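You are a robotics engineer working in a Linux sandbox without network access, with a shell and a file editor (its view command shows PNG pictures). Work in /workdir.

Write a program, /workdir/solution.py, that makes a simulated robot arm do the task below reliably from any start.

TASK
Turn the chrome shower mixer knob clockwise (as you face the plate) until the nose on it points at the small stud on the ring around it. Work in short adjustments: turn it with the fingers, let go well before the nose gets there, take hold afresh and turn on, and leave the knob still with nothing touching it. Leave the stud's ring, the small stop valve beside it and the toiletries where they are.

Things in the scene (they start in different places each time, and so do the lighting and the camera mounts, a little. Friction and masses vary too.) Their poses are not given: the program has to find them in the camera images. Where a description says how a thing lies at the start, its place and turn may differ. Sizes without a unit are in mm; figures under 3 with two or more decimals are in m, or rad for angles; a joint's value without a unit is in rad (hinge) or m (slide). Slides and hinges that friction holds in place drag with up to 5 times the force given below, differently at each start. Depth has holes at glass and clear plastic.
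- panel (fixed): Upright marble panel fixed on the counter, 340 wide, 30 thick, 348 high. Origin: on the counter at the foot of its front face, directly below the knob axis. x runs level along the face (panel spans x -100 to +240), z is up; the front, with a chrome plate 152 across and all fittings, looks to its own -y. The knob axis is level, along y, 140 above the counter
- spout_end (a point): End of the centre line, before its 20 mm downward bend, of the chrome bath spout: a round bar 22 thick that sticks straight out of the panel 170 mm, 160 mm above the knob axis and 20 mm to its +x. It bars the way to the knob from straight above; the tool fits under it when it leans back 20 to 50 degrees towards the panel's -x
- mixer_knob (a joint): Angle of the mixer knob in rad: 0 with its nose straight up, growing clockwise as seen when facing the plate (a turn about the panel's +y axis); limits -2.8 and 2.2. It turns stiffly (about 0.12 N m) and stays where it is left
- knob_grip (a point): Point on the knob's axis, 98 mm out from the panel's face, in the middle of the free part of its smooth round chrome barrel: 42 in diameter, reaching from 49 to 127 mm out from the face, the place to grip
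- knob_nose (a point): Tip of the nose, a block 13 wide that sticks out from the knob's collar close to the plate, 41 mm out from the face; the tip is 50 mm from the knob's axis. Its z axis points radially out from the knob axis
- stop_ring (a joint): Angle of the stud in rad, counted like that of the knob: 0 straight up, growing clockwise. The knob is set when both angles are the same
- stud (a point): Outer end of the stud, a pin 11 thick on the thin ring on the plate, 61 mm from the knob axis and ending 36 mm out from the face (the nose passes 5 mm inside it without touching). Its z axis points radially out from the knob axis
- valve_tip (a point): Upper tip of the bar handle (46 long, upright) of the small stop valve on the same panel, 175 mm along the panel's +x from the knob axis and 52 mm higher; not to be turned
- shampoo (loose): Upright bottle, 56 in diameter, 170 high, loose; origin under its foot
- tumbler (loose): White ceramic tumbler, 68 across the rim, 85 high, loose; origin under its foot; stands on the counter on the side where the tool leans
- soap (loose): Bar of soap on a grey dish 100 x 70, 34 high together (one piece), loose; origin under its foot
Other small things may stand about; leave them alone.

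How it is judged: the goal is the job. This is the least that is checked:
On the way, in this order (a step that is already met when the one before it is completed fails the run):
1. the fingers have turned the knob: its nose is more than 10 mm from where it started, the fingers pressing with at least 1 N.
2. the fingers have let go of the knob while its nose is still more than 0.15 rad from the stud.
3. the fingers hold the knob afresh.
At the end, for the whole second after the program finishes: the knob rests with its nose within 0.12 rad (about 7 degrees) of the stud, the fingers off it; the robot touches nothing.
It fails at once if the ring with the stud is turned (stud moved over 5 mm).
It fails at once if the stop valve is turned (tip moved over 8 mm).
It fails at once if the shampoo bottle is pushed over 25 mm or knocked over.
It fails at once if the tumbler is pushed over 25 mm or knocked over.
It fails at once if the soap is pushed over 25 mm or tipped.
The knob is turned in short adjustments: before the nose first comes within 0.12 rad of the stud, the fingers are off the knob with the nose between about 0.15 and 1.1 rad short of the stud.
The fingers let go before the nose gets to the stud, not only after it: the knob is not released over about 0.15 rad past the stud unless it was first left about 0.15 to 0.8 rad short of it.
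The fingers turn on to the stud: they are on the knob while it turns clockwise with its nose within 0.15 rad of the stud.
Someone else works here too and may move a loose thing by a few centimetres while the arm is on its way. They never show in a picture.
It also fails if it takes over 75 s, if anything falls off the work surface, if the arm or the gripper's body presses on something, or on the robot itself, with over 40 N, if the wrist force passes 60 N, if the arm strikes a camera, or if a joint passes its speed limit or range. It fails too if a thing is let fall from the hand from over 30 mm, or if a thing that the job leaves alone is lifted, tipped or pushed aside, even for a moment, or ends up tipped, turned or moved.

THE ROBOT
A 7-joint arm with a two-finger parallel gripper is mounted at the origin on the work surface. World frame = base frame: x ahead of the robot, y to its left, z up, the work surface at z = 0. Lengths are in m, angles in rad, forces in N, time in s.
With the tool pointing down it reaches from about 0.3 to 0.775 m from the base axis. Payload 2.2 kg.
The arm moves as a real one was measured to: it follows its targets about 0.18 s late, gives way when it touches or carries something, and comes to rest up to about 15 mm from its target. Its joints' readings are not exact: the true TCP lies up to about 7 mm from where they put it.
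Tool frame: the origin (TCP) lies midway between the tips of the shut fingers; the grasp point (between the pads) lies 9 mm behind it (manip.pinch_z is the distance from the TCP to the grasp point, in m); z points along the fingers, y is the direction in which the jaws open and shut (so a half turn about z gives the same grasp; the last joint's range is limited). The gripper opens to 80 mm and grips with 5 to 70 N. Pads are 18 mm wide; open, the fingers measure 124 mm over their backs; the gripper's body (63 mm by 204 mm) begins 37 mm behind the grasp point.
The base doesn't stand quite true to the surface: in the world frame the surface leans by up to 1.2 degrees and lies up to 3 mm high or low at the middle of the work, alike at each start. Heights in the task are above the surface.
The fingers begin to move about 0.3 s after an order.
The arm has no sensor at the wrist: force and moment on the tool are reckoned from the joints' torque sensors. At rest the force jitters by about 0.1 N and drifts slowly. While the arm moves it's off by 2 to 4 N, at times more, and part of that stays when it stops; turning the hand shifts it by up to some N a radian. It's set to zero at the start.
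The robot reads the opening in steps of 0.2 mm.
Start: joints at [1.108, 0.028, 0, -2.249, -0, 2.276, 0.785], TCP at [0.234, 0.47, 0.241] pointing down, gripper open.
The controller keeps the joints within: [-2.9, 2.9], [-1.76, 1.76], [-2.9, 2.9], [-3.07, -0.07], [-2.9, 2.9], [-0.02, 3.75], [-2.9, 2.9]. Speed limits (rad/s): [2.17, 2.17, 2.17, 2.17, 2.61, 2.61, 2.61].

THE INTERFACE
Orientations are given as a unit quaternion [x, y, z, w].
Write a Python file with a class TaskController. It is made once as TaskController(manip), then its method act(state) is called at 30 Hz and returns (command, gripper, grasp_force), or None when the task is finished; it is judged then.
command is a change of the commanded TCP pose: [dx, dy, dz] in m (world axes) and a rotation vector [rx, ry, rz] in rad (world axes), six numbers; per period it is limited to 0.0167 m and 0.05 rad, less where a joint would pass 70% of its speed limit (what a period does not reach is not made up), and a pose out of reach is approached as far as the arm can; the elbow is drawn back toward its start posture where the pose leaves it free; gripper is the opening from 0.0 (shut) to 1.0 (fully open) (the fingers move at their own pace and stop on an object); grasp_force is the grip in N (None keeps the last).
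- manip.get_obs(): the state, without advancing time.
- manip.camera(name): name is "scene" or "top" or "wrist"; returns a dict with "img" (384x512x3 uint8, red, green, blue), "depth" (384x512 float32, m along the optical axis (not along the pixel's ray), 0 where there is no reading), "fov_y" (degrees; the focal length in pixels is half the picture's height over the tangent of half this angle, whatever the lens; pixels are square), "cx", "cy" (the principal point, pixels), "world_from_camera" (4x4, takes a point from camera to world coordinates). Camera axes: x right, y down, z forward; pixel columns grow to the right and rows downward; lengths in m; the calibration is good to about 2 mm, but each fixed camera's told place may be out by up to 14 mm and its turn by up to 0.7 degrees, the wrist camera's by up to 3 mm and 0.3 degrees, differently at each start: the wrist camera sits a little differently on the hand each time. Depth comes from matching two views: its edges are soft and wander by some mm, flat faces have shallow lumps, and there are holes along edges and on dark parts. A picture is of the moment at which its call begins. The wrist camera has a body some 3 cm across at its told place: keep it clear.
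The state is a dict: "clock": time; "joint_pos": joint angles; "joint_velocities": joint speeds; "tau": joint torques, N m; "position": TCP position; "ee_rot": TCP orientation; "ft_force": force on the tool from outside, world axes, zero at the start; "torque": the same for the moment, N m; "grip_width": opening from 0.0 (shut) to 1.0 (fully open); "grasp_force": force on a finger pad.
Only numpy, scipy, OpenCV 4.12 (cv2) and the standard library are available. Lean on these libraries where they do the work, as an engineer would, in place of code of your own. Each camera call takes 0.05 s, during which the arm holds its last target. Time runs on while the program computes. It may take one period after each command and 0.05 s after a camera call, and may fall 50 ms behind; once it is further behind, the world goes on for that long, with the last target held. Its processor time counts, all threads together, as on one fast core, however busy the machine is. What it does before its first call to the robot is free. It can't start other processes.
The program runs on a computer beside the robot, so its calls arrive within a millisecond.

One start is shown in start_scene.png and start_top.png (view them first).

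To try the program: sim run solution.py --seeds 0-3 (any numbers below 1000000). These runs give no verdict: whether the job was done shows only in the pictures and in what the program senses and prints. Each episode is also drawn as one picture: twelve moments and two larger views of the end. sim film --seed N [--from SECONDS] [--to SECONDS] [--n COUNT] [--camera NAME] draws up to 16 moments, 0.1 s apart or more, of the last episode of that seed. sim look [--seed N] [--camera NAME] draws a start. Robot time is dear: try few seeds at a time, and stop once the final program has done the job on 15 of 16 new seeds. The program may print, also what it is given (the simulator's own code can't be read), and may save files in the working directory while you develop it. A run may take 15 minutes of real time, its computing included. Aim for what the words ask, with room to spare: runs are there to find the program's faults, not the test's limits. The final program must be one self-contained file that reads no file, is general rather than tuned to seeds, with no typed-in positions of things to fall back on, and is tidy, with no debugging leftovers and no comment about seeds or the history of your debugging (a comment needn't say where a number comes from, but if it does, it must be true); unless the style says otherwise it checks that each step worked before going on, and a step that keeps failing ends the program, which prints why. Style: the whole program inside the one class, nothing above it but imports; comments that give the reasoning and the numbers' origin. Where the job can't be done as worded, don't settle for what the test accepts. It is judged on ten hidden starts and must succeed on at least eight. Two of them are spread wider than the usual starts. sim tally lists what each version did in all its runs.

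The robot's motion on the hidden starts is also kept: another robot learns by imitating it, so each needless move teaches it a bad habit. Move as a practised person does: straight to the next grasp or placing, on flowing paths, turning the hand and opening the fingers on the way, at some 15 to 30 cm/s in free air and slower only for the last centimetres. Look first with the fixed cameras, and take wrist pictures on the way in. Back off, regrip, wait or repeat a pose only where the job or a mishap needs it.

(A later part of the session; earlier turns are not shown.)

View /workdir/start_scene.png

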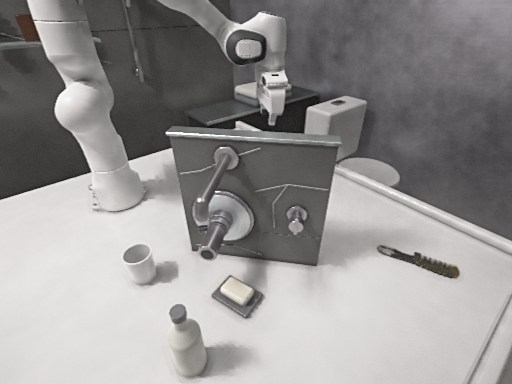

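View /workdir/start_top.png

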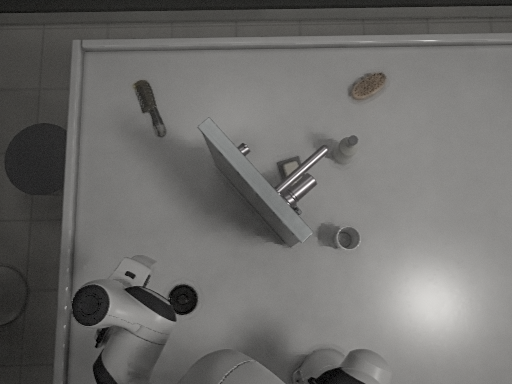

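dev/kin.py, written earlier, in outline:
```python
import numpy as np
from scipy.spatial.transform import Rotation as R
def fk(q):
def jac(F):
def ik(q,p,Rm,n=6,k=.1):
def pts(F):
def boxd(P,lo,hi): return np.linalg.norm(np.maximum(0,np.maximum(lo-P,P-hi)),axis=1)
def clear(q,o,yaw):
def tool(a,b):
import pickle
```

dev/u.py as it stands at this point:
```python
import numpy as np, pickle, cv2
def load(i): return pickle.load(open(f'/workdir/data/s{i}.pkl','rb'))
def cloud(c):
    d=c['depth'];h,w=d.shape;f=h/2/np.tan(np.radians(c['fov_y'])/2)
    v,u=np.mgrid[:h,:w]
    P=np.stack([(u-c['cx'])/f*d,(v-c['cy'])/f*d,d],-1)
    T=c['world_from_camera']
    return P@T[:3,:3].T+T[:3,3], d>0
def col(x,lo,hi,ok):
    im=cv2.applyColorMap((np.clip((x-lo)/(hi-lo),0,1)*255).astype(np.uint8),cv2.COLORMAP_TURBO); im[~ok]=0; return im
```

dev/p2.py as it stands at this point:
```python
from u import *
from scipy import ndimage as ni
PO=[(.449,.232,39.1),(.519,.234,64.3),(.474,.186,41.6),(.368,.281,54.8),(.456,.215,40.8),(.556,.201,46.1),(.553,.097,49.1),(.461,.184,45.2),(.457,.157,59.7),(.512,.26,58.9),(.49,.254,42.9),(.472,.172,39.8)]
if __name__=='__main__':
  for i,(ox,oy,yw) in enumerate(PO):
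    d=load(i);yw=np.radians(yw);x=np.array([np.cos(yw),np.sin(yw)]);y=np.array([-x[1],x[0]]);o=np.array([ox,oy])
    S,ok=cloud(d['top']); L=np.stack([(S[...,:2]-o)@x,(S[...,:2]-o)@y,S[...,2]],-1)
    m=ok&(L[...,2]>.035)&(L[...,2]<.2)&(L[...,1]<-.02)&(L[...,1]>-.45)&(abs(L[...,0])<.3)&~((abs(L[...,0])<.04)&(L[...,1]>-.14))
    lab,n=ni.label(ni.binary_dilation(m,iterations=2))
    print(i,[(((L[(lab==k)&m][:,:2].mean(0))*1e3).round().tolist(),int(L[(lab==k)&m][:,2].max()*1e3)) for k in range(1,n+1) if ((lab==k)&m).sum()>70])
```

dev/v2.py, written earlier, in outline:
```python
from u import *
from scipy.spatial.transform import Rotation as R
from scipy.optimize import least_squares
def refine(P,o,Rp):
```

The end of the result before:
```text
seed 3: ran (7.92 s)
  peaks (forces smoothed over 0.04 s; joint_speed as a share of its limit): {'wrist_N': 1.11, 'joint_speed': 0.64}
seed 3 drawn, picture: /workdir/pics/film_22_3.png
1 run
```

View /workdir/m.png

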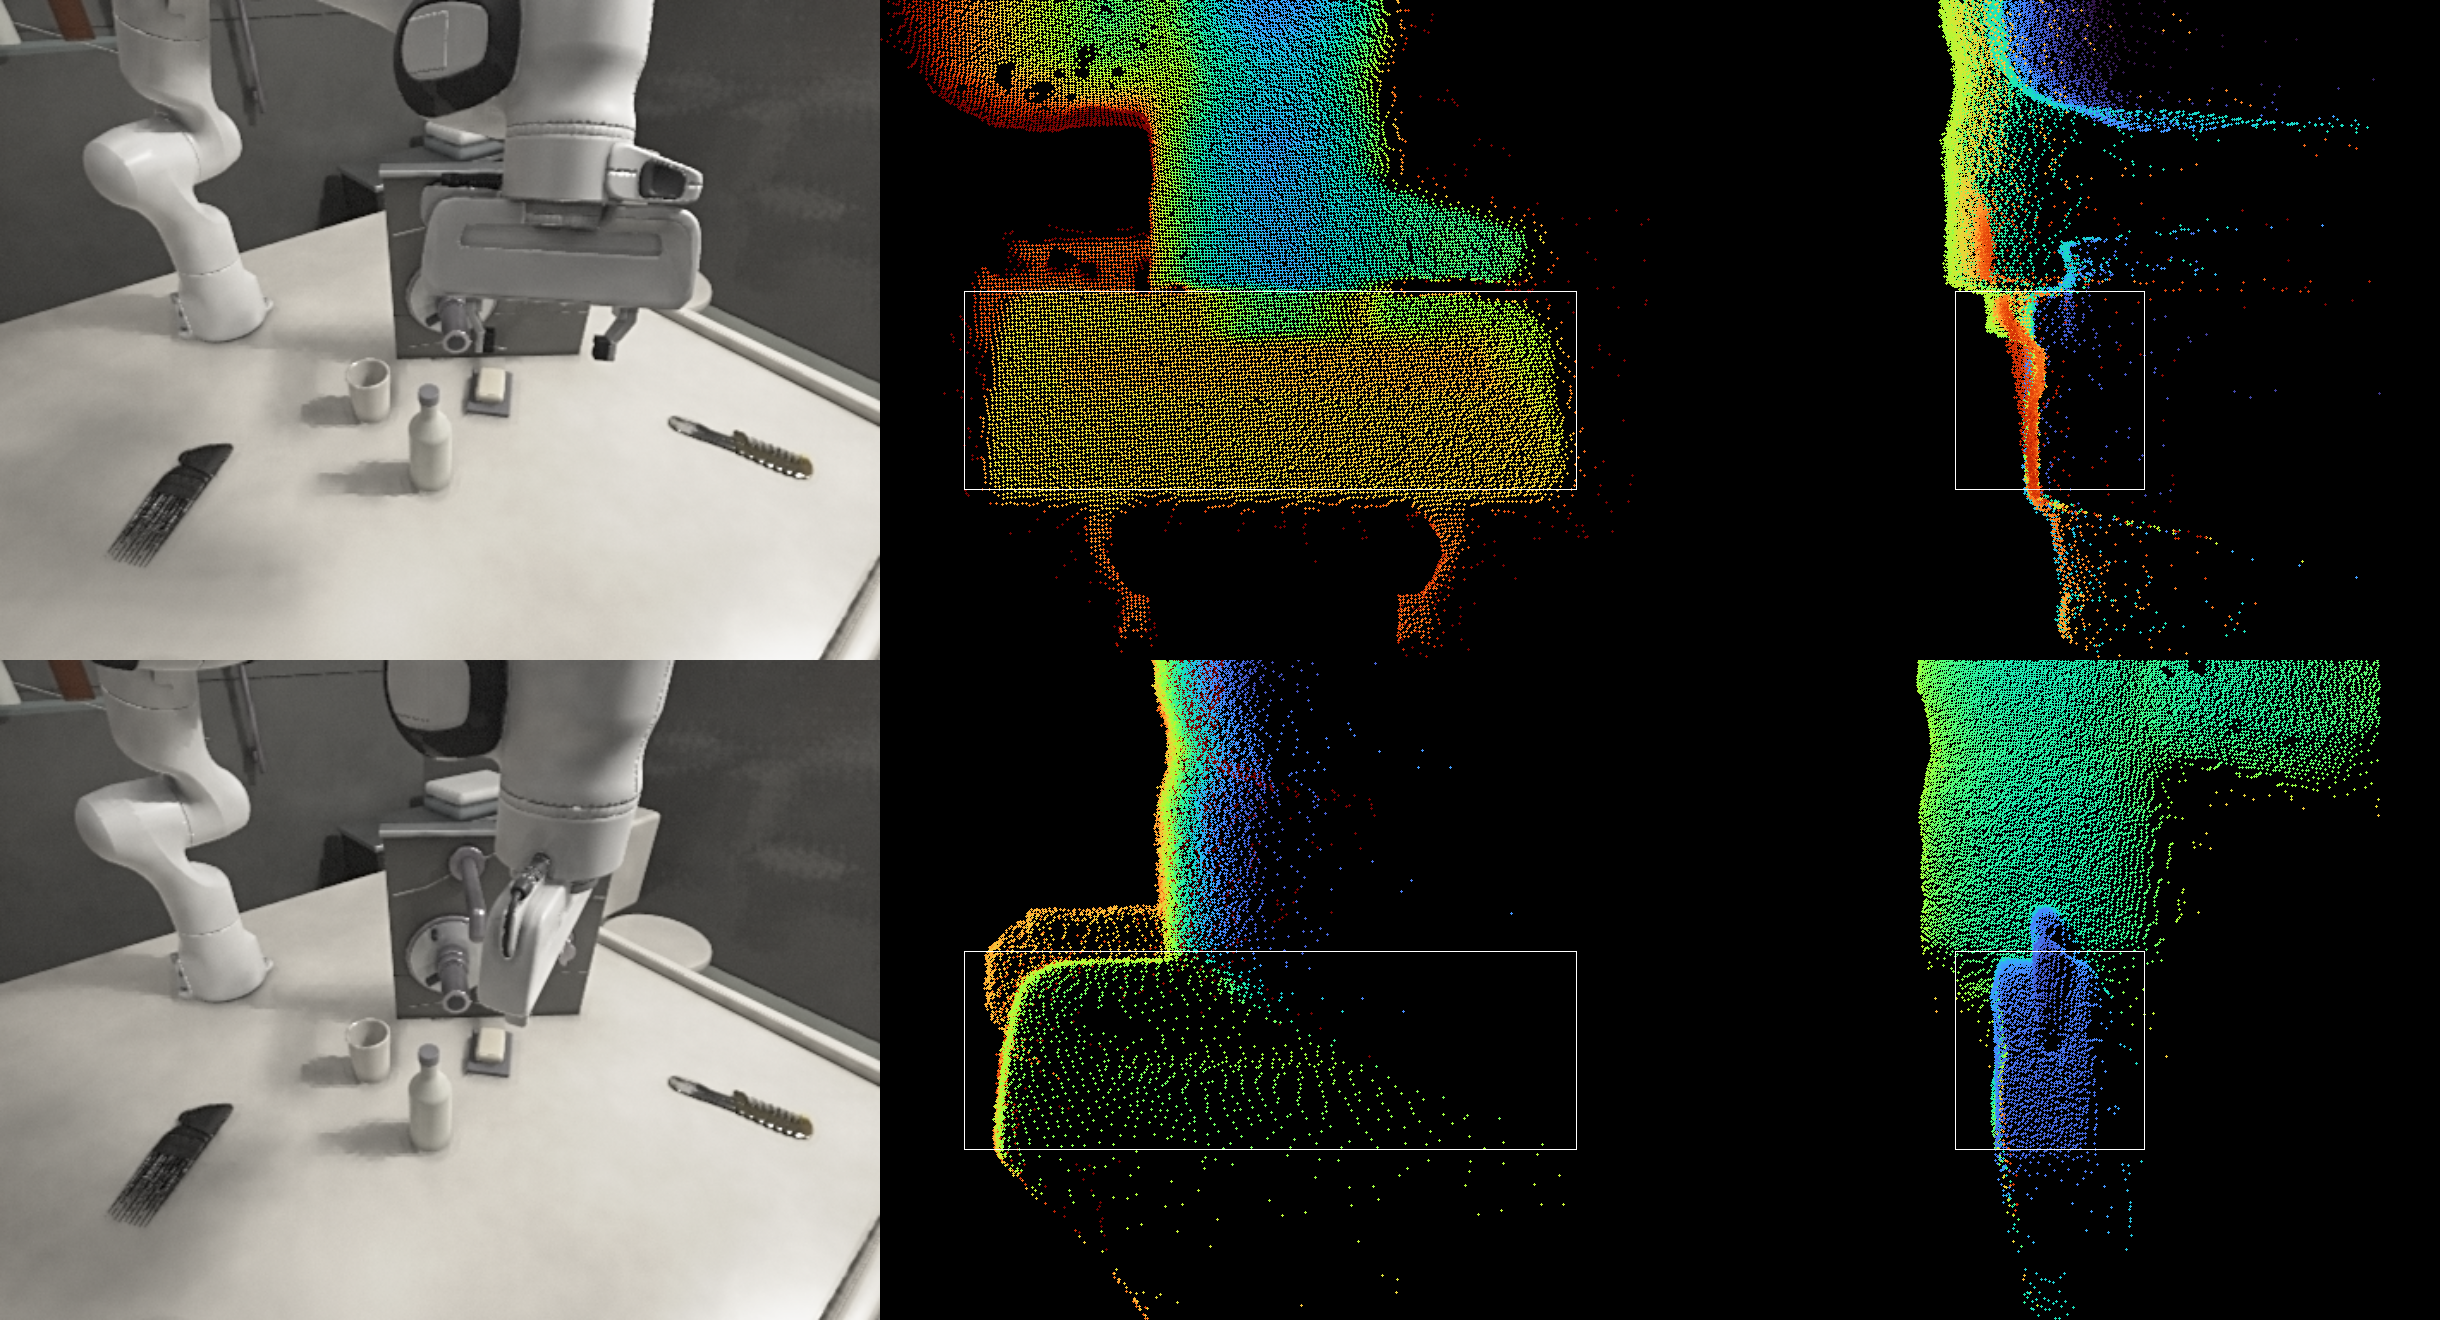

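```bash
cd /workdir/dev; cat > k5.py <<'E'
from kin import *
from scipy.optimize import least_squares
np.set_printoptions(suppress=True,linewidth=200)
D=rd('57182')
for l in D['log'][120::8]:
    q=l['st']['joint_pos'];yaw=np.arctan2(l['R'][1,0],l['R'][0,0]);c=clear(q,l['o'][:2],yaw);k=sorted([k for k in c if k[0][0]=='l'],key=c.get)[:2]
    print('%.2f'%l['st']['clock'],q.round(2),[(x,round(c[x]*1e3)) for x in k])
def ik3(q,p,Rm,q3):
    for _ in range(12):
        F=fk(q);J=np.vstack([jac(F),np.eye(7)[2]]);e=np.r_[p-F[7][:3,3],R.from_matrix(Rm@F[7][:3,:3].T).as_rotvec(),q3-q[2]]
        d=np.linalg.lstsq(J,e,rcond=1e-4)[0];q=q+d*min(1,.3/abs(d).max())
    return q
AS=(20,25,30,35,40,45,50,55,60)
print(AS)
for o,yaw in [((.449,.232),39),((.519,.234),64),((.368,.281),55),((.553,.097),49),((.58,.28),70),((.38,.3),30),((.58,.2),32)]:
    yaw=np.radians(yaw);Rp=R.from_euler('z',yaw).as_matrix()
    for b,q3 in ((10,0),(10,-.3),(14,0),(14,-.3)):
      s='';q=np.array([0.4,0.3,-0.2,-2.2,0.6,2.2,1])
      for a in (10,15)+AS:
        Rt=Rp@tool(np.radians(a),np.radians(b));p=np.r_[o,0]+Rp@[0,-.110,.14]+Rt[:,2]*(.0088+.007)
        q=ik3(q,p,Rt,q3)
        if a in AS:
          c=clear(q,o,yaw);k=sorted([k for k in c if k[0][0]=='l'],key=c.get)[0]
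          s+=f" {k[0]:>5}-{k[1][0]}:{c[k]*1e3:3.0f}"
      print(o,round(np.degrees(yaw)),'b',b,q3,s,q.round(1))
E
python3 k5.py; cat > p3.py <<'E'
from u import *
from p2 import PO
from scipy import ndimage as ni
from v2 import refine
def things(c,o,Rp):
    P,ok=cloud(c);P=P[ok];o,Rp,*_=refine(P,o,Rp);L=(P-o)@Rp;L[:,2]+=.14
    cap=L[(L[:,2]>.15)&(L[:,2]<.185)&(L[:,1]<-.16)&(L[:,1]>-.4)&(abs(L[:,0])<.2)]
    rim=L[(L[:,2]>.065)&(L[:,2]<.1)&(L[:,0]<-.06)&(L[:,0]>-.3)&(L[:,1]<.01)&(L[:,1]>-.21)&~((L[:,1]>-.025)&(L[:,0]>-.11))]
    cap=cap[np.linalg.norm(cap-np.median(cap,0),axis=1)<.025];rim=rim[np.linalg.norm(rim-np.median(rim,0),axis=1)<.06]
    mid=lambda X:(np.percentile(X,[3,97],axis=0).mean(0)[:2]*1e3).round()
    return mid(cap),round(np.percentile(cap[:,2],80)*1e3),(np.ptp(np.percentile(cap[:,0],[3,97]))*1e3).round(),mid(rim)
from scipy.spatial.transform import Rotation as R
for i,(ox,oy,yw) in enumerate(PO):
    Rp=R.from_euler('z',yw,degrees=True).as_matrix();print(i,things(load(i)['scene'],np.array([ox,oy,.14]),Rp))
for h in ('0.451','0.522','0.474','0.370'):
    D=pickle.load(open(f'../data/e1_{h}.pkl','rb'))
    try: print(h,things(D['pics'][-1][1],D['o']+[0,0,.14],D['Rp']))
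    except Exception as e: print(e)
E
python3 p3.py
```

```text
4.20 [ 0.76  0.16 -0.61 -2.48  1.68  2.47  0.25] [(('l6', 'panel'), 41), (('l5hub', 'panel'), 49)]
4.47 [ 0.71  0.22 -0.53 -2.43  1.74  2.47  0.21] [(('l6', 'panel'), 31), (('l5hub', 'panel'), 45)]
4.73 [ 0.65  0.25 -0.46 -2.41  1.76  2.48  0.2 ] [(('l6', 'panel'), 27), (('l5hub', 'panel'), 44)]
5.00 [ 0.61  0.25 -0.41 -2.4   1.76  2.49  0.2 ] [(('l6', 'panel'), 26), (('l5hub', 'panel'), 43)]
5.27 [ 0.56  0.25 -0.37 -2.4   1.77  2.5   0.2 ] [(('l6', 'panel'), 26), (('l5hub', 'panel'), 44)]
5.53 [ 0.53  0.24 -0.33 -2.39  1.77  2.51  0.19] [(('l6', 'panel'), 25), (('l5hub', 'panel'), 44)]
5.80 [ 0.5   0.24 -0.29 -2.39  1.7   2.55  0.26] [(('l6', 'panel'), 21), (('l5hub', 'panel'), 38)]
6.07 [ 0.5   0.24 -0.26 -2.37  1.42  2.62  0.56] [(('l6', 'panel'), 14), (('l5hub', 'panel'), 22)]
6.33 [ 0.5   0.24 -0.25 -2.36  1.11  2.64  0.88] [(('l5hub', 'panel'), 9), (('l6', 'panel'), 10)]
6.60 [ 0.49  0.24 -0.24 -2.35  1.    2.64  1.  ] [(('l5hub', 'panel'), 2), (('l6', 'panel'), 7)]
6.87 [ 0.46  0.24 -0.21 -2.35  0.99  2.64  1.01] [(('l5hub', 'panel'), 2), (('l6', 'panel'), 7)]
7.13 [ 0.42  0.24 -0.17 -2.35  0.98  2.65  1.01] [(('l5hub', 'panel'), 2), (('l6', 'panel'), 8)]
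7.40 [ 0.35  0.24 -0.09 -2.36  1.26  2.67  0.74] [(('l6', 'panel'), 13), (('l5hub', 'panel'), 15)]
7.67 [ 0.28  0.23 -0.06 -2.39  1.63  2.61  0.33] [(('l6', 'panel'), 21), (('l5hub', 'panel'), 37)]
7.93 [ 0.25  0.22 -0.05 -2.4   1.72  2.56  0.18] [(('l6', 'panel'), 29), (('l5hub', 'panel'), 46)]
8.20 [ 0.24  0.21 -0.04 -2.41  1.74  2.56  0.17] [(('l6', 'panel'), 25), (('l5hub', 'panel'), 43)]
8.47 [ 0.24  0.21 -0.03 -2.41  1.74  2.56  0.17] [(('l6', 'panel'), 25), (('l5hub', 'panel'), 43)]
8.73 [ 0.23  0.21 -0.02 -2.4   1.64  2.6   0.27] [(('l6', 'panel'), 21), (('l5hub', 'panel'), 36)]
(20, 25, 30, 35, 40, 45, 50, 55, 60)
(0.449, 0.232) 39 b 10 0  l5hub-p:-17 l5hub-p: -7    l6-p:  2    l6-p:  3    l6-p:  8    l6-p: 15    l6-p: 24    l6-p: 34    l6-p: 44 [ 0.2  0.3  0.  -2.4  2.1  2.4 -0.2]
(0.449, 0.232) 39 b 10 -0.3  l5hub-p:-14 l5hub-p: -3    l6-p:  1    l6-p:  3    l6-p:  7    l6-p: 14    l6-p: 23    l6-p: 32    l6-p: 43 [ 0.5  0.3 -0.3 -2.4  2.2  2.3 -0.2]
(0.449, 0.232) 39 b 14 0  l5hub-p:  1 l5hub-p: 10    l6-p: 17    l6-p: 18    l6-p: 22    l6-p: 28    l6-p: 36    l6-p: 45    l6-p: 55 [ 0.1  0.3  0.  -2.4  2.   2.3 -0.2]
(0.449, 0.232) 39 b 14 -0.3  l5hub-p:  4 l5hub-p: 13    l6-p: 17    l6-p: 18    l6-p: 22    l6-p: 28    l6-p: 36    l6-p: 44    l6-p: 54 [ 0.4  0.3 -0.3 -2.4  2.   2.3 -0.1]
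(0.519, 0.234) 64 b 10 0  l5hub-p: -9 l5hub-p: -2    l6-p:  2    l6-p:  3    l6-p:  6    l6-p: 12    l6-p: 19    l6-p: 27    l6-p: 36 [ 0.1  0.5  0.  -2.   1.5  2.2  0.1]
(0.519, 0.234) 64 b 10 -0.3  l5hub-p: -3    l6-p:  2    l6-p:  1    l6-p:  3    l6-p:  6    l6-p: 12    l6-p: 19    l6-p: 27    l6-p: 36 [ 0.4  0.6 -0.3 -2.   1.6  2.1  0.1]
(0.519, 0.234) 64 b 14 0  l5hub-p:  7 l5hub-p: 13    l6-p: 17    l6-p: 18    l6-p: 22    l6-p: 26    l6-p: 33    l6-p: 40    l6-p: 48 [ 0.1  0.6 -0.  -1.9  1.4  2.1  0.1]
(0.519, 0.234) 64 b 14 -0.3  l5hub-p: 13    l6-p: 17    l6-p: 16    l6-p: 18    l6-p: 21    l6-p: 26    l6-p: 33    l6-p: 40    l6-p: 48 [ 0.4  0.6 -0.3 -1.9  1.6  2.   0.1]
(0.368, 0.281) 55 b 10 0  l5hub-p:-11 l5hub-p:  0    l6-p:  1    l6-p:  4    l6-p:  9    l6-p: 16    l6-p: 25    l6-p: 34    l6-p: 44 [ 0.3  0.2  0.  -2.5  2.   2.3 -0.2]
(0.368, 0.281) 55 b 10 -0.3  l5hub-p: -8 l5hub-p:  2    l6-p:  1    l6-p:  4    l6-p:  9    l6-p: 16    l6-p: 24    l6-p: 33    l6-p: 43 [ 0.6  0.2 -0.3 -2.5  2.   2.3 -0.2]
(0.368, 0.281) 55 b 14 0  l5hub-p:  6 l5hub-p: 15    l6-p: 16    l6-p: 18    l6-p: 23    l6-p: 29    l6-p: 37    l6-p: 46    l6-p: 55 [ 0.3  0.2  0.  -2.5  1.9  2.3 -0.2]
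(0.368, 0.281) 55 b 14 -0.3  l5hub-p:  9    l6-p: 17    l6-p: 16    l6-p: 18    l6-p: 23    l6-p: 29    l6-p: 36    l6-p: 45    l6-p: 54 [ 0.6  0.2 -0.3 -2.5  1.9  2.2 -0.2]
(0.553, 0.097) 49 b 10 0  l5hub-p: -9 l5hub-p: -2    l6-p:  2    l6-p:  3    l6-p:  6    l6-p: 12    l6-p: 19    l6-p: 27    l6-p: 36 [-0.1  0.5 -0.  -2.   1.5  2.2  0. ]
(0.553, 0.097) 49 b 10 -0.3  l5hub-p: -3    l6-p:  2    l6-p:  1    l6-p:  3    l6-p:  6    l6-p: 12    l6-p: 19    l6-p: 27    l6-p: 36 [ 0.1  0.6 -0.3 -2.   1.6  2.1  0. ]
(0.553, 0.097) 49 b 14 0  l5hub-p:  8 l5hub-p: 14    l6-p: 17    l6-p: 18    l6-p: 21    l6-p: 26    l6-p: 33    l6-p: 40    l6-p: 48 [-0.2  0.6  0.  -2.   1.5  2.1  0.1]
(0.553, 0.097) 49 b 14 -0.3  l5hub-p: 13    l6-p: 17    l6-p: 16    l6-p: 18    l6-p: 21    l6-p: 26    l6-p: 33    l6-p: 40    l6-p: 48 [ 0.1  0.6 -0.3 -2.   1.6  2.   0.1]
(0.58, 0.28) 70 b 10 0  l5hub-p:-12 l5hub-p: -7 l5hub-p: -1    l6-p:  3    l6-p:  6    l6-p: 12    l6-p: 19    l6-p: 27    l6-p: 35 [ 0.2  0.8 -0.  -1.6  1.4  2.1  0.2]
(0.58, 0.28) 70 b 10 -0.3  l5hub-p: -6 l5hub-p: -1    l6-p:  2    l6-p:  3    l6-p:  7    l6-p: 12    l6-p: 19    l6-p: 27    l6-p: 35 [ 0.4  0.8 -0.3 -1.6  1.6  2.   0.2]
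(0.58, 0.28) 70 b 14 0  l5hub-p:  4 l5hub-p:  8 l5hub-p: 14    l6-p: 18    l6-p: 21    l6-p: 26    l6-p: 33    l6-p: 40    l6-p: 48 [ 0.2  0.8  0.  -1.6  1.3  2.1  0.3]
(0.58, 0.28) 70 b 14 -0.3  l5hub-p:  9 l5hub-p: 14    l6-p: 17    l6-p: 18    l6-p: 22    l6-p: 27    l6-p: 33    l6-p: 40    l6-p: 48 [ 0.4  0.8 -0.3 -1.6  1.5  1.9  0.2]
(0.38, 0.3) 30 b 10 0  l5hub-p:-21 l5hub-p: -8    l6-p:  1    l6-p:  8    l6-p: 19    l6-p: 30    l6-p: 40    l6-p: 49    l6-p: 58 [ 0.4  0.1 -0.  -2.6  2.7  2.5 -0.5]
(0.38, 0.3) 30 b 10 -0.3  l5hub-p:-20 l5hub-p: -7    l6-p:  1    l6-p:  6    l6-p: 16    l6-p: 26    l6-p: 36    l6-p: 46    l6-p: 55 [ 0.7  0.1 -0.3 -2.6  2.7  2.4 -0.4]
(0.38, 0.3) 30 b 14 0  l5hub-p: -3 l5hub-p:  9    l6-p: 16    l6-p: 20    l6-p: 28    l6-p: 37    l6-p: 47    l6-p: 57    l6-p: 66 [ 0.4  0.1 -0.  -2.6  2.5  2.4 -0.4]
(0.38, 0.3) 30 b 14 -0.3  l5hub-p: -2 l5hub-p: 10    l6-p: 16    l6-p: 19    l6-p: 26    l6-p: 35    l6-p: 45    l6-p: 55    l6-p: 64 [ 0.7  0.1 -0.3 -2.6  2.5  2.4 -0.4]
(0.58, 0.2) 32 b 10 0  l5hub-p:-22 l5hub-p:-18 l5hub-p:-10    l6-p:  2    l6-p:  7    l6-p: 12    l6-p: 19    l6-p: 28    l6-p: 38 [ 0.1  0.5 -0.  -2.1  2.1  2.5 -0.1]
(0.58, 0.2) 32 b 10 -0.3  l5hub-p:-19 l5hub-p:-14 l5hub-p: -5    l6-p:  3    l6-p:  7    l6-p: 12    l6-p: 19    l6-p: 27    l6-p: 37 [ 0.4  0.5 -0.3 -2.1  2.1  2.4 -0. ]
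(0.58, 0.2) 32 b 14 0  l5hub-p: -5 l5hub-p: -1 l5hub-p:  7    l6-p: 17    l6-p: 22    l6-p: 26    l6-p: 33    l6-p: 41    l6-p: 50 [ 0.1  0.5  0.  -2.1  2.   2.4 -0. ]
(0.58, 0.2) 32 b 14 -0.3  l5hub-p: -2 l5hub-p:  3 l5hub-p: 11    l6-p: 18    l6-p: 22    l6-p: 27    l6-p: 33    l6-p: 40    l6-p: 49 [ 0.3  0.5 -0.3 -2.1  2.   2.3  0. ]
numpy/_core/fromnumeric.py:3860: RuntimeWarning: Mean of empty slice.
  return _methods._mean(a, axis=axis, dtype=dtype,
numpy/_core/_methods.py:136: RuntimeWarning: invalid value encountered in divide
  ret = um.true_divide(
Traceback (most recent call last):
  File "/workdir/dev/p3.py", line 14, in <module>
    Rp=R.from_euler('z',yw,degrees=True).as_matrix();print(i,things(load(i)['scene'],np.array([ox,oy,.14]),Rp))
                                                             ~~~~~~^^^^^^^^^^^^^^^^^^^^^^^^^^^^^^^^^^^^^^^^^^^
  File "/workdir/dev/p3.py", line 11, in things
    return mid(cap),round(np.percentile(cap[:,2],80)*1e3),(np.ptp(np.percentile(cap[:,0],[3,97]))*1e3).round(),mid(rim)
           ~~~^^^^^
  File "/workdir/dev/p3.py", line 10, in <lambda>
    mid=lambda X:(np.percentile(X,[3,97],axis=0).mean(0)[:2]*1e3).round()
                  ~~~~~~~~~~~~~^^^^^^^^^^^^^^^^^
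IndexError: index -1 is out of bounds for axis 0 with size 0
```

```bash
cd /workdir/dev; cat > p3.py <<'E'
from u import *
from p2 import PO
from v2 import refine
import warnings;warnings.simplefilter('ignore')
def things(c,o,Rp,ref=True):
    P,ok=cloud(c);P=P[ok]
    if ref: o,Rp,*_=refine(P,o,Rp)
    L=(P-o)@Rp;L[:,2]+=.14
    cap=L[(L[:,2]>.145)&(L[:,2]<.19)&(L[:,1]<-.185)&(L[:,1]>-.4)&(abs(L[:,0])<.2)]
    rim=L[(L[:,2]>.055)&(L[:,2]<.1)&(L[:,0]<-.06)&(L[:,0]>-.3)&(L[:,1]<.01)&(L[:,1]>-.19)&~((L[:,1]>-.035)&(L[:,0]>-.12))]
    def mid(X,r):
        if not len(X): return None
        X=X[np.linalg.norm(X-np.median(X,0),axis=1)<r]
        return (np.percentile(X,[3,97],axis=0).mean(0)[:2]*1e3).round() if len(X) else None
    return mid(cap,.025),mid(rim,.06)
from scipy.spatial.transform import Rotation as R
for i,(ox,oy,yw) in enumerate(PO):
    Rp=R.from_euler('z',yw,degrees=True).as_matrix();print(i,things(load(i)['scene'],np.array([ox,oy,.14]),Rp),things(load(i)['top'],np.array([ox,oy,.14]),Rp,False))
rows=[]
for i,h in enumerate(('0.451','0.522','0.474','0.370')):
    D=pickle.load(open(f'../data/e1_{h}.pkl','rb'))
    rows.append(np.vstack([cv2.addWeighted(D['pics'][k][1]['img'],.5,load(i)[n]['img'],.5,0) for k,n in((-1,'scene'),(-2,'top'))]))
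cv2.imwrite('../m.png',np.hstack(rows)[...,::-1])
E
python3 p3.py
```

View /workdir/m.png

```text
0 (None, None) (array([  18., -220.]), array([-154.,  -38.]))
1 (array([ -22., -255.]), array([-150., -136.])) (array([ -20., -258.]), array([-145., -161.]))
2 (array([   4., -238.]), array([-176.,  -60.])) (array([  -0., -235.]), array([-178.,  -79.]))
3 (array([ -41., -254.]), array([-134., -122.])) (array([ -50., -250.]), array([-138., -135.]))
4 (array([   4., -260.]), array([-123.,  -73.])) (array([   4., -253.]), array([-117., -100.]))
5 (array([ -44., -261.]), array([-197.,  -23.])) (array([ -49., -256.]), array([-191.,  -45.]))
6 (array([  40., -245.]), array([-138., -128.])) (array([  31., -237.]), array([-141., -129.]))
7 (array([ -21., -229.]), array([-129.,  -82.])) (array([ -25., -227.]), array([-127., -104.]))
8 (array([  27., -257.]), array([-192.,  -79.])) (array([  22., -248.]), array([-199.,  -82.]))
9 (array([  12., -228.]), array([-198.,  -88.])) (array([   7., -221.]), array([-203., -101.]))
10 (array([  -5., -274.]), array([-160.,  -27.])) (array([  -6., -262.]), array([-154.,  -37.]))
11 (array([ -37., -226.]), array([-116.,  -64.])) (array([ -40., -221.]), array([-112.,  -69.]))
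```

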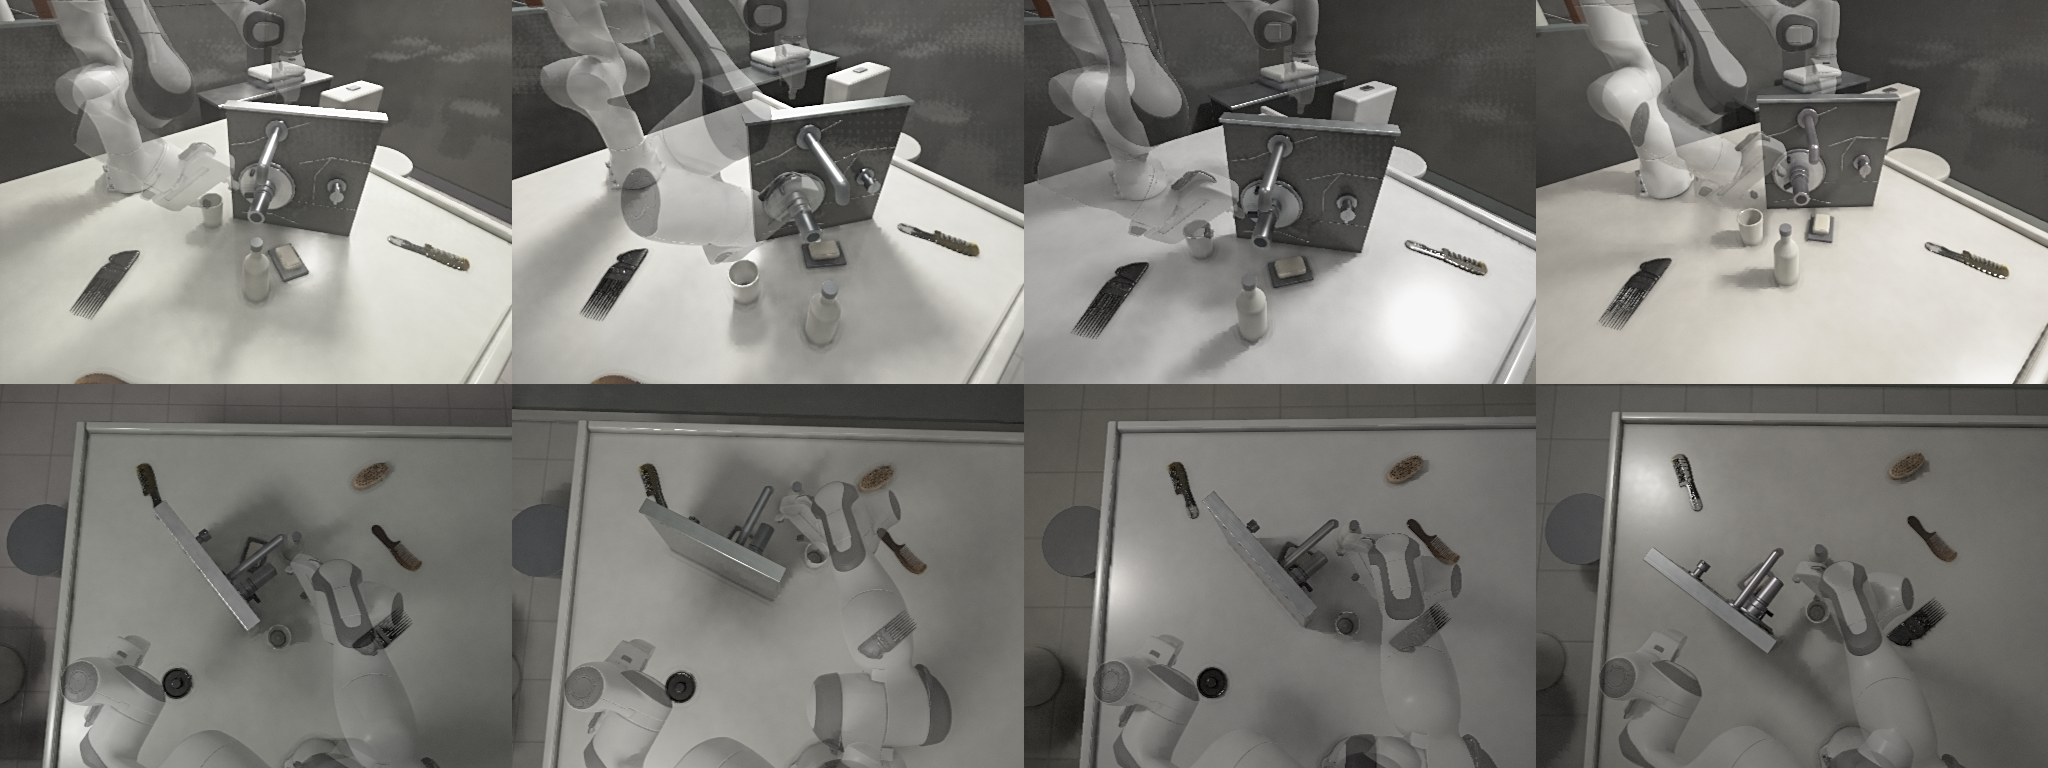

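```bash
cd /workdir/dev; cat > geo.py <<'E'
from kin import *
from scipy.spatial import ConvexHull
def dense(V,step=.006):
    V=np.array(V)/1e3;H=ConvexHull(V);out=[]
    for t in V[H.simplices]:
        n=int(max(np.linalg.norm(t-np.roll(t,1,0),axis=1))/step)+1
        w=np.array([(i,j,n-i-j) for i in range(n+1) for j in range(n+1-i)])/n;out.append(w@t)
    P=np.vstack(out);return P[np.unique((P/.003).round(),axis=0,return_index=True)[1]]
ring=lambda r,b:[(r*np.cos(t),r*np.sin(t),-b) for t in np.linspace(0,6.283,21)]
HAND=dense([(x*t,y*l,-b) for x in(-1,1) for y in(-1,1) for t,l,b in((17,96,37),(17,100,43),(19,99,70),(22,91,100),(22,80,106))]+ring(31.5,88)+ring(31.5,110)+[(x,-l,-b) for x in(-5,5) for l,b in((88,127),(100,113),(103,100),(45,129))])
L7=dense(ring(44,110)+ring(44,160)+[(x,l,-b) for x in(-30,30) for l,b in((85,113),(87,125),(83,137))])
L6=dense(ring(45,160)+ring(47,262))
CAM=np.array([[.0803,-.0086,-.0828]])
PARTS={'hand':(HAND,0),'l7':(L7,0),'l6j':(L6,0),'cam':(CAM,.018)}
def obst(L):  # knob frame
    r=np.hypot(L[:,0],L[:,2])
    return {'spout':min(boxd(L,np.array([.02,-.17,.16]),np.array([.02,0,.16])).min(),boxd(L,np.array([.02,-.17,.14]),np.array([.02,-.17,.16])).min())-.011,
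     'panel':boxd(L,np.array([-.105,-.005,-.14]),np.array([.245,.035,.208])).min(),
     'barrel':np.hypot(np.maximum(r-.021,0),np.maximum(-L[:,1]-.127,0)).min(),
     'sham':min(boxd(L,np.array([-.08,-.3,-.14]),np.array([.07,-.192,.03])).min(),boxd(L,np.array([-.095,-.3,-.14]),np.array([.085,-.177,-.012])).min()),
     'tumb':boxd(L,np.array([-.25,-.2,-.14]),np.array([-.065,0,-.055])).min()}
FL=np.diag([-1,-1,1.])
def toolclear(p,Rt):
    return {(k,o):v-r for k,(P,r) in PARTS.items() for o,v in obst(P@Rt.T+p).items()}
def grasp(a,b,g,d,flip):
    a,b=np.radians([a,b]);return np.array([d*np.sin(a),-g,-d*np.cos(a)])/1e3,tool(a,b)@(FL if flip else np.eye(3))
def ik3(q,p,Rm,q3,n=15):
    for _ in range(n):
        F=fk(q);J=np.vstack([jac(F),np.eye(7)[2]]);e=np.r_[p-F[7][:3,3],R.from_matrix(Rm@F[7][:3,:3].T).as_rotvec(),q3-q[2]]
        d=np.linalg.lstsq(J,e,rcond=1e-4)[0];q=q+d*min(1,.3/abs(d).max())
    return q,np.linalg.norm(e)
E
cat > k6.py <<'E'
from geo import *
AS=range(-35,56,10)
print(list(AS))
for flip,b,g,d in [(0,15,104,7),(1,36,112,0),(1,40,112,0),(1,44,112,0),(1,44,112,4),(1,47,112,0),(1,50,110,0),(1,50,110,-4),(1,53,110,-4),(1,56,105,-4)]:
    s=''
    for a in AS:
        c=toolclear(*grasp(a,b,g,d,flip));k=sorted(c,key=c.get)[:2];s+='|'+' '.join(f'{x[0][:2]}-{x[1][:2]}{c[x]*1e3:3.0f}' for x in k)
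    print(flip,b,g,d,s)
for o,yaw in [((.449,.232),39),((.519,.234),64),((.368,.281),55),((.553,.097),49),((.556,.201),46),((.56,.28),65),((.56,.1),65),((.6,.28),70),((.38,.3),30),((.36,.1),35),((.36,.1),68),((.58,.2),32)]:
    yaw=np.radians(yaw);Rp=R.from_euler('z',yaw).as_matrix()
    for b in (44,50):
      s='';q=np.array([0.2,0.5,0,-1.8,0.6,1.7,-1.8])
      for a in (25,10,-5,-20):
        p,Rt=grasp(a,b,110,0,1);Rt=Rp@Rt;p=np.r_[o,.14]+Rp@p+Rt[:,2]*.0088
        q,e=ik3(q,p,Rt,0,25)
        c=clear(q,o,yaw);k=sorted([k for k in c if k[0][:2] in('l4','l5','l6') and k[0]!='l6b'],key=c.get)[0]
        s+=f" |{a} {k[0]:>5}-{k[1][0]}:{c[k]*1e3:3.0f} q4 {q[3]:.2f} q7 {q[6]:.1f} {'FAIL' if e>1e-3 else ''}"
      print(o,round(np.degrees(yaw)),'b',b,s)
E
python3 k6.py
```

```text
[-35, -25, -15, -5, 5, 15, 25, 35, 45, 55]
0 15 104 7 |ca-sh-10 l7-sp-10|l7-sp-10 l6-sp -6|l7-sp-11 l6-sp-10|l7-sp-10 l6-sp -9|l7-sp-10 l6-sp -9|ha-ba  4 ca-sh  5|ca-sh  3 ha-ba  4|ca-sh -0 ha-ba  4|ca-sh -5 ha-ba  4|ca-sh-11 ha-tu  0
1 36 112 0 |ha-sh  0 l7-sh  4|l7-sp -2 ha-sh  5|l7-sp-10 l6-sp -7|l6-sp-10 l7-sp -9|l7-sp-10 l6-sp -2|l7-sp-10 ha-ba 11|l7-sp -9 ha-sh  4|l7-sp -0 ha-sh  0|ha-sh  0 l7-sh  0|ha-sh  0 ha-tu  0
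1 40 112 0 |ha-sh  0 l7-sh  0|ha-sh  0 l7-sp  5|l7-sp -6 l6-sp  2|l7-sp -6 l6-sp  0|l7-sp -5 l6-sp  7|l7-sp -7 ha-sh  6|l7-sp -9 ha-sh  0|ha-sh  0 l7-sp  0|ha-sh  0 ha-tu  0|ha-sh  0 ha-tu  0
1 44 112 0 |ha-sh  0 l7-sh  0|ha-sh  0 l7-sh  0|ha-sh  1 l7-sp  4|l7-sp  3 ha-sh  7|l7-sp  4 ha-sh  7|ha-sh  1 l7-sp  3|l7-sp -2 ha-sh  0|ha-sh  0 l7-sh  0|ha-sh  0 ha-tu  0|ha-sh  0 ha-tu  0
1 44 112 4 |ha-sh  0 l7-sh  0|ha-sh  0 l7-sh  0|ha-sh  0 l7-sh  6|ha-sh  4 l7-sp  5|ha-sh  4 l7-sp  7|ha-sh  0 l7-sp  5|ha-sh  0 l7-sp  1|ha-sh  0 l7-sh  0|ha-sh  0 ha-tu  0|ha-sh  0 ha-tu  0
1 47 112 0 |ha-sh  0 l7-sh  0|ha-sh  0 l7-sh  0|ha-sh  0 l7-sh  4|ha-sh  2 l7-sp 10|ha-sh  2 l7-sp 11|ha-sh  0 l7-sp  9|ha-sh  0 l7-sh  3|ha-sh  0 l7-sh  0|ha-sh  0 ha-tu  0|ha-sh  0 ha-tu  0
1 50 110 0 |ha-sh  0 l7-sh  0|ha-sh  0 l7-sh  0|ha-sh  0 l7-sh  0|ha-sh  0 l7-sh  7|ha-sh  0 l7-sh  7|ha-sh  0 l7-sh  4|ha-sh  0 l7-sh  0|ha-sh  0 l7-sh  0|ha-sh  0 ha-tu  0|ha-sh  0 ha-tu  0
1 50 110 -4 |ha-sh  0 l7-sh  0|ha-sh  0 l7-sh  0|ha-sh  0 l7-sh  3|ha-sh  2 l7-sh 11|ha-sh  2 l7-sh 11|ha-sh  0 l7-sh  8|ha-sh  0 l7-sh  2|ha-sh  0 l7-sh  0|ha-sh  0 ha-tu  0|ha-sh  0 ha-tu  0
1 53 110 -4 |ha-sh  0 l7-sh  0|ha-sh  0 l7-sh  0|ha-sh  0 l7-sh  0|ha-sh  0 l7-sh  5|ha-sh  0 l7-sh  5|ha-sh  0 l7-sh  2|ha-sh  0 l7-sh  0|ha-sh  0 l7-sh  0|ha-sh  0 ha-tu  0|ha-sh  0 ha-tu  0
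1 56 105 -4 |ha-sh  0 l7-sh  0|ha-sh  0 l7-sh  0|ha-sh  0 l7-sh  0|ha-sh  0 l7-sh  0|ha-sh  0 l7-sh  0|ha-sh  0 l7-sh  0|ha-sh  0 l7-sh  0|ha-sh  0 l7-sh  0|ha-sh  0 ha-tu  0|ha-sh  0 ha-tu  0
(0.449, 0.232) 39 b 44  |25 l5hub-s: 23 q4 -2.10 q7 -2.3  |10 l5hub-s: 13 q4 -2.00 q7 -1.9  |-5 l5hub-s:  3 q4 -1.87 q7 -1.7  |-20 l5hub-s: -4 q4 -1.70 q7 -1.4 
(0.449, 0.232) 39 b 50  |25 l5hub-s: 22 q4 -2.03 q7 -2.3  |10 l5hub-s: 10 q4 -1.94 q7 -2.0  |-5 l5hub-s:  3 q4 -1.82 q7 -1.7  |-20 l5hub-s:  1 q4 -1.66 q7 -1.4 
(0.519, 0.234) 64 b 44  |25 l5hub-s: 25 q4 -1.35 q7 -2.2  |10 l5hub-s: 11 q4 -1.20 q7 -2.0  |-5 l5hub-s:  1 q4 -0.96 q7 -1.7  |-20    l6-s: -9 q4 -0.66 q7 -1.5 FAIL
(0.519, 0.234) 64 b 50  |25 l5hub-s: 26 q4 -1.20 q7 -2.2  |10 l5hub-s: 11 q4 -1.04 q7 -1.9  |-5 l5hub-s:  3 q4 -0.73 q7 -1.7  |-20 l5hub-s:-11 q4 -0.43 q7 -1.5 FAIL
(0.368, 0.281) 55 b 44  |25 l5hub-s: 20 q4 -2.15 q7 -2.3  |10 l5hub-s: 10 q4 -2.06 q7 -2.0  |-5 l5hub-s:  1 q4 -1.94 q7 -1.7  |-20    l6-s: -5 q4 -1.79 q7 -1.5 
(0.368, 0.281) 55 b 50  |25 l5hub-s: 20 q4 -2.08 q7 -2.3  |10 l5hub-s:  8 q4 -2.00 q7 -2.0  |-5 l5hub-s:  1 q4 -1.89 q7 -1.8  |-20 l5hub-s:  1 q4 -1.75 q7 -1.5 
(0.553, 0.097) 49 b 44  |25 l5hub-s: 25 q4 -1.41 q7 -2.2  |10 l5hub-s: 11 q4 -1.27 q7 -2.0  |-5 l5hub-s:  0 q4 -1.06 q7 -1.7  |-20    l6-s: -5 q4 -0.57 q7 -1.5 
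(0.553, 0.097) 49 b 50  |25 l5hub-s: 25 q4 -1.27 q7 -2.2  |10 l5hub-s: 10 q4 -1.13 q7 -2.0  |-5 l5hub-s:  2 q4 -0.88 q7 -1.7  |-20 l5hub-s: -7 q4 -0.58 q7 -1.5 FAIL
(0.556, 0.201) 46 b 44  |25 l5hub-s: 30 q4 -1.52 q7 -2.1  |10 l5hub-s: 16 q4 -1.37 q7 -1.9  |-5 l5hub-s:  4 q4 -1.15 q7 -1.6  |-20 l5hub-s: -3 q4 -0.74 q7 -1.4 
(0.556, 0.201) 46 b 50  |25 l5hub-s: 29 q4 -1.41 q7 -2.1  |10 l5hub-s: 14 q4 -1.26 q7 -1.9  |-5 l5hub-s:  5 q4 -1.03 q7 -1.6  |-20 l5hub-s:  1 q4 -0.53 q7 -1.3 FAIL
(0.56, 0.28) 65 b 44  |25 l5hub-s: 33 q4 -0.96 q7 -2.1  |10 l5hub-s: 20 q4 -0.49 q7 -1.8  |-5   l5b-p: -1 q4 -0.19 q7 -1.6 FAIL |-20 l5hub-s: -5 q4 -0.49 q7 -1.5 FAIL
(0.56, 0.28) 65 b 50  |25 l5hub-s: 37 q4 -0.65 q7 -2.0  |10   l5b-p: 21 q4 -0.35 q7 -1.8 FAIL |-5 l5hub-s:  5 q4 -0.65 q7 -1.7 FAIL |-20 l5hub-s: -7 q4 -0.35 q7 -1.5 FAIL
(0.56, 0.1) 65 b 44  |25 l5hub-s: 23 q4 -0.96 q7 -2.3  |10 l5hub-s:  8 q4 -0.75 q7 -2.0  |-5   l5a-p:-21 q4 -0.45 q7 -1.8 FAIL |-20    l6-s:-16 q4 -0.75 q7 -1.7 FAIL
(0.56, 0.1) 65 b 50  |25   l5a-p:  7 q4 -0.58 q7 -2.2  |10   l5a-p:-16 q4 -0.28 q7 -2.0 FAIL |-5   l5a-p:-14 q4 -0.58 q7 -1.9 FAIL |-20   l5a-p:-46 q4 -0.28 q7 -1.7 FAIL
(0.6, 0.28) 70 b 44  |25   l5b-p: 14 q4 -0.30 q7 -2.0 FAIL |10   l5b-p: 19 q4 -0.60 q7 -1.9 FAIL |-5   l5b-p: -4 q4 -0.30 q7 -1.7 FAIL |-20   l5b-p: -5 q4 -0.60 q7 -1.6 FAIL
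(0.6, 0.28) 70 b 50  |25   l5b-p: 15 q4 -0.30 q7 -2.0 FAIL |10   l5b-p: 16 q4 -0.60 q7 -1.9 FAIL |-5   l5b-p: -7 q4 -0.30 q7 -1.7 FAIL |-20   l5b-p: -7 q4 -0.60 q7 -1.6 FAIL
(0.38, 0.3) 30 b 44  |25 l5hub-s: 21 q4 -2.43 q7 -2.3  |10 l5hub-s: 13 q4 -2.35 q7 -1.9  |-5 l5hub-s:  4 q4 -2.24 q7 -1.6  |-20 l5hub-s: -3 q4 -2.10 q7 -1.3 
(0.38, 0.3) 30 b 50  |25 l5hub-s: 20 q4 -2.39 q7 -2.3  |10 l5hub-s: 10 q4 -2.31 q7 -2.0  |-5 l5hub-s:  3 q4 -2.21 q7 -1.7  |-20 l5hub-s:  1 q4 -2.08 q7 -1.4 
(0.36, 0.1) 35 b 44  |25 l5hub-s: 15 q4 -2.39 q7 -2.4  |10 l5hub-s:  6 q4 -2.32 q7 -2.1  |-5 l5hub-s: -2 q4 -2.23 q7 -1.8  |-20    l6-s: -5 q4 -2.11 q7 -1.6 
(0.36, 0.1) 35 b 50  |25 l5hub-s: 16 q4 -2.32 q7 -2.4  |10 l5hub-s:  6 q4 -2.26 q7 -2.1  |-5 l5hub-s:  0 q4 -2.17 q7 -1.9  |-20 l5hub-s:  1 q4 -2.06 q7 -1.6 
(0.36, 0.1) 68 b 44  |25 l5hub-s: 11 q4 -2.03 q7 -2.5  |10 l5hub-s:  2 q4 -1.99 q7 -2.3  |-5 l5hub-s: -4 q4 -1.92 q7 -2.0  |-20    l6-s: -6 q4 -1.83 q7 -1.8 
(0.36, 0.1) 68 b 50  |25 l5hub-s: 14 q4 -1.94 q7 -2.5  |10 l5hub-s:  4 q4 -1.90 q7 -2.3  |-5 l5hub-s: -1 q4 -1.84 q7 -2.0  |-20    l6-s:  0 q4 -1.76 q7 -1.8 
(0.58, 0.2) 32 b 44  |25 l5hub-s: 33 q4 -1.69 q7 -2.1  |10 l5hub-s: 20 q4 -1.54 q7 -1.8  |-5 l5hub-s:  7 q4 -1.34 q7 -1.5  |-20 l5hub-s: -2 q4 -1.04 q7 -1.3 
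(0.58, 0.2) 32 b 50  |25 l5hub-s: 31 q4 -1.60 q7 -2.1  |10 l5hub-s: 17 q4 -1.47 q7 -1.8  |-5 l5hub-s:  7 q4 -1.27 q7 -1.5  |-20 l5hub-s:  3 q4 -0.98 q7 -1.3
```

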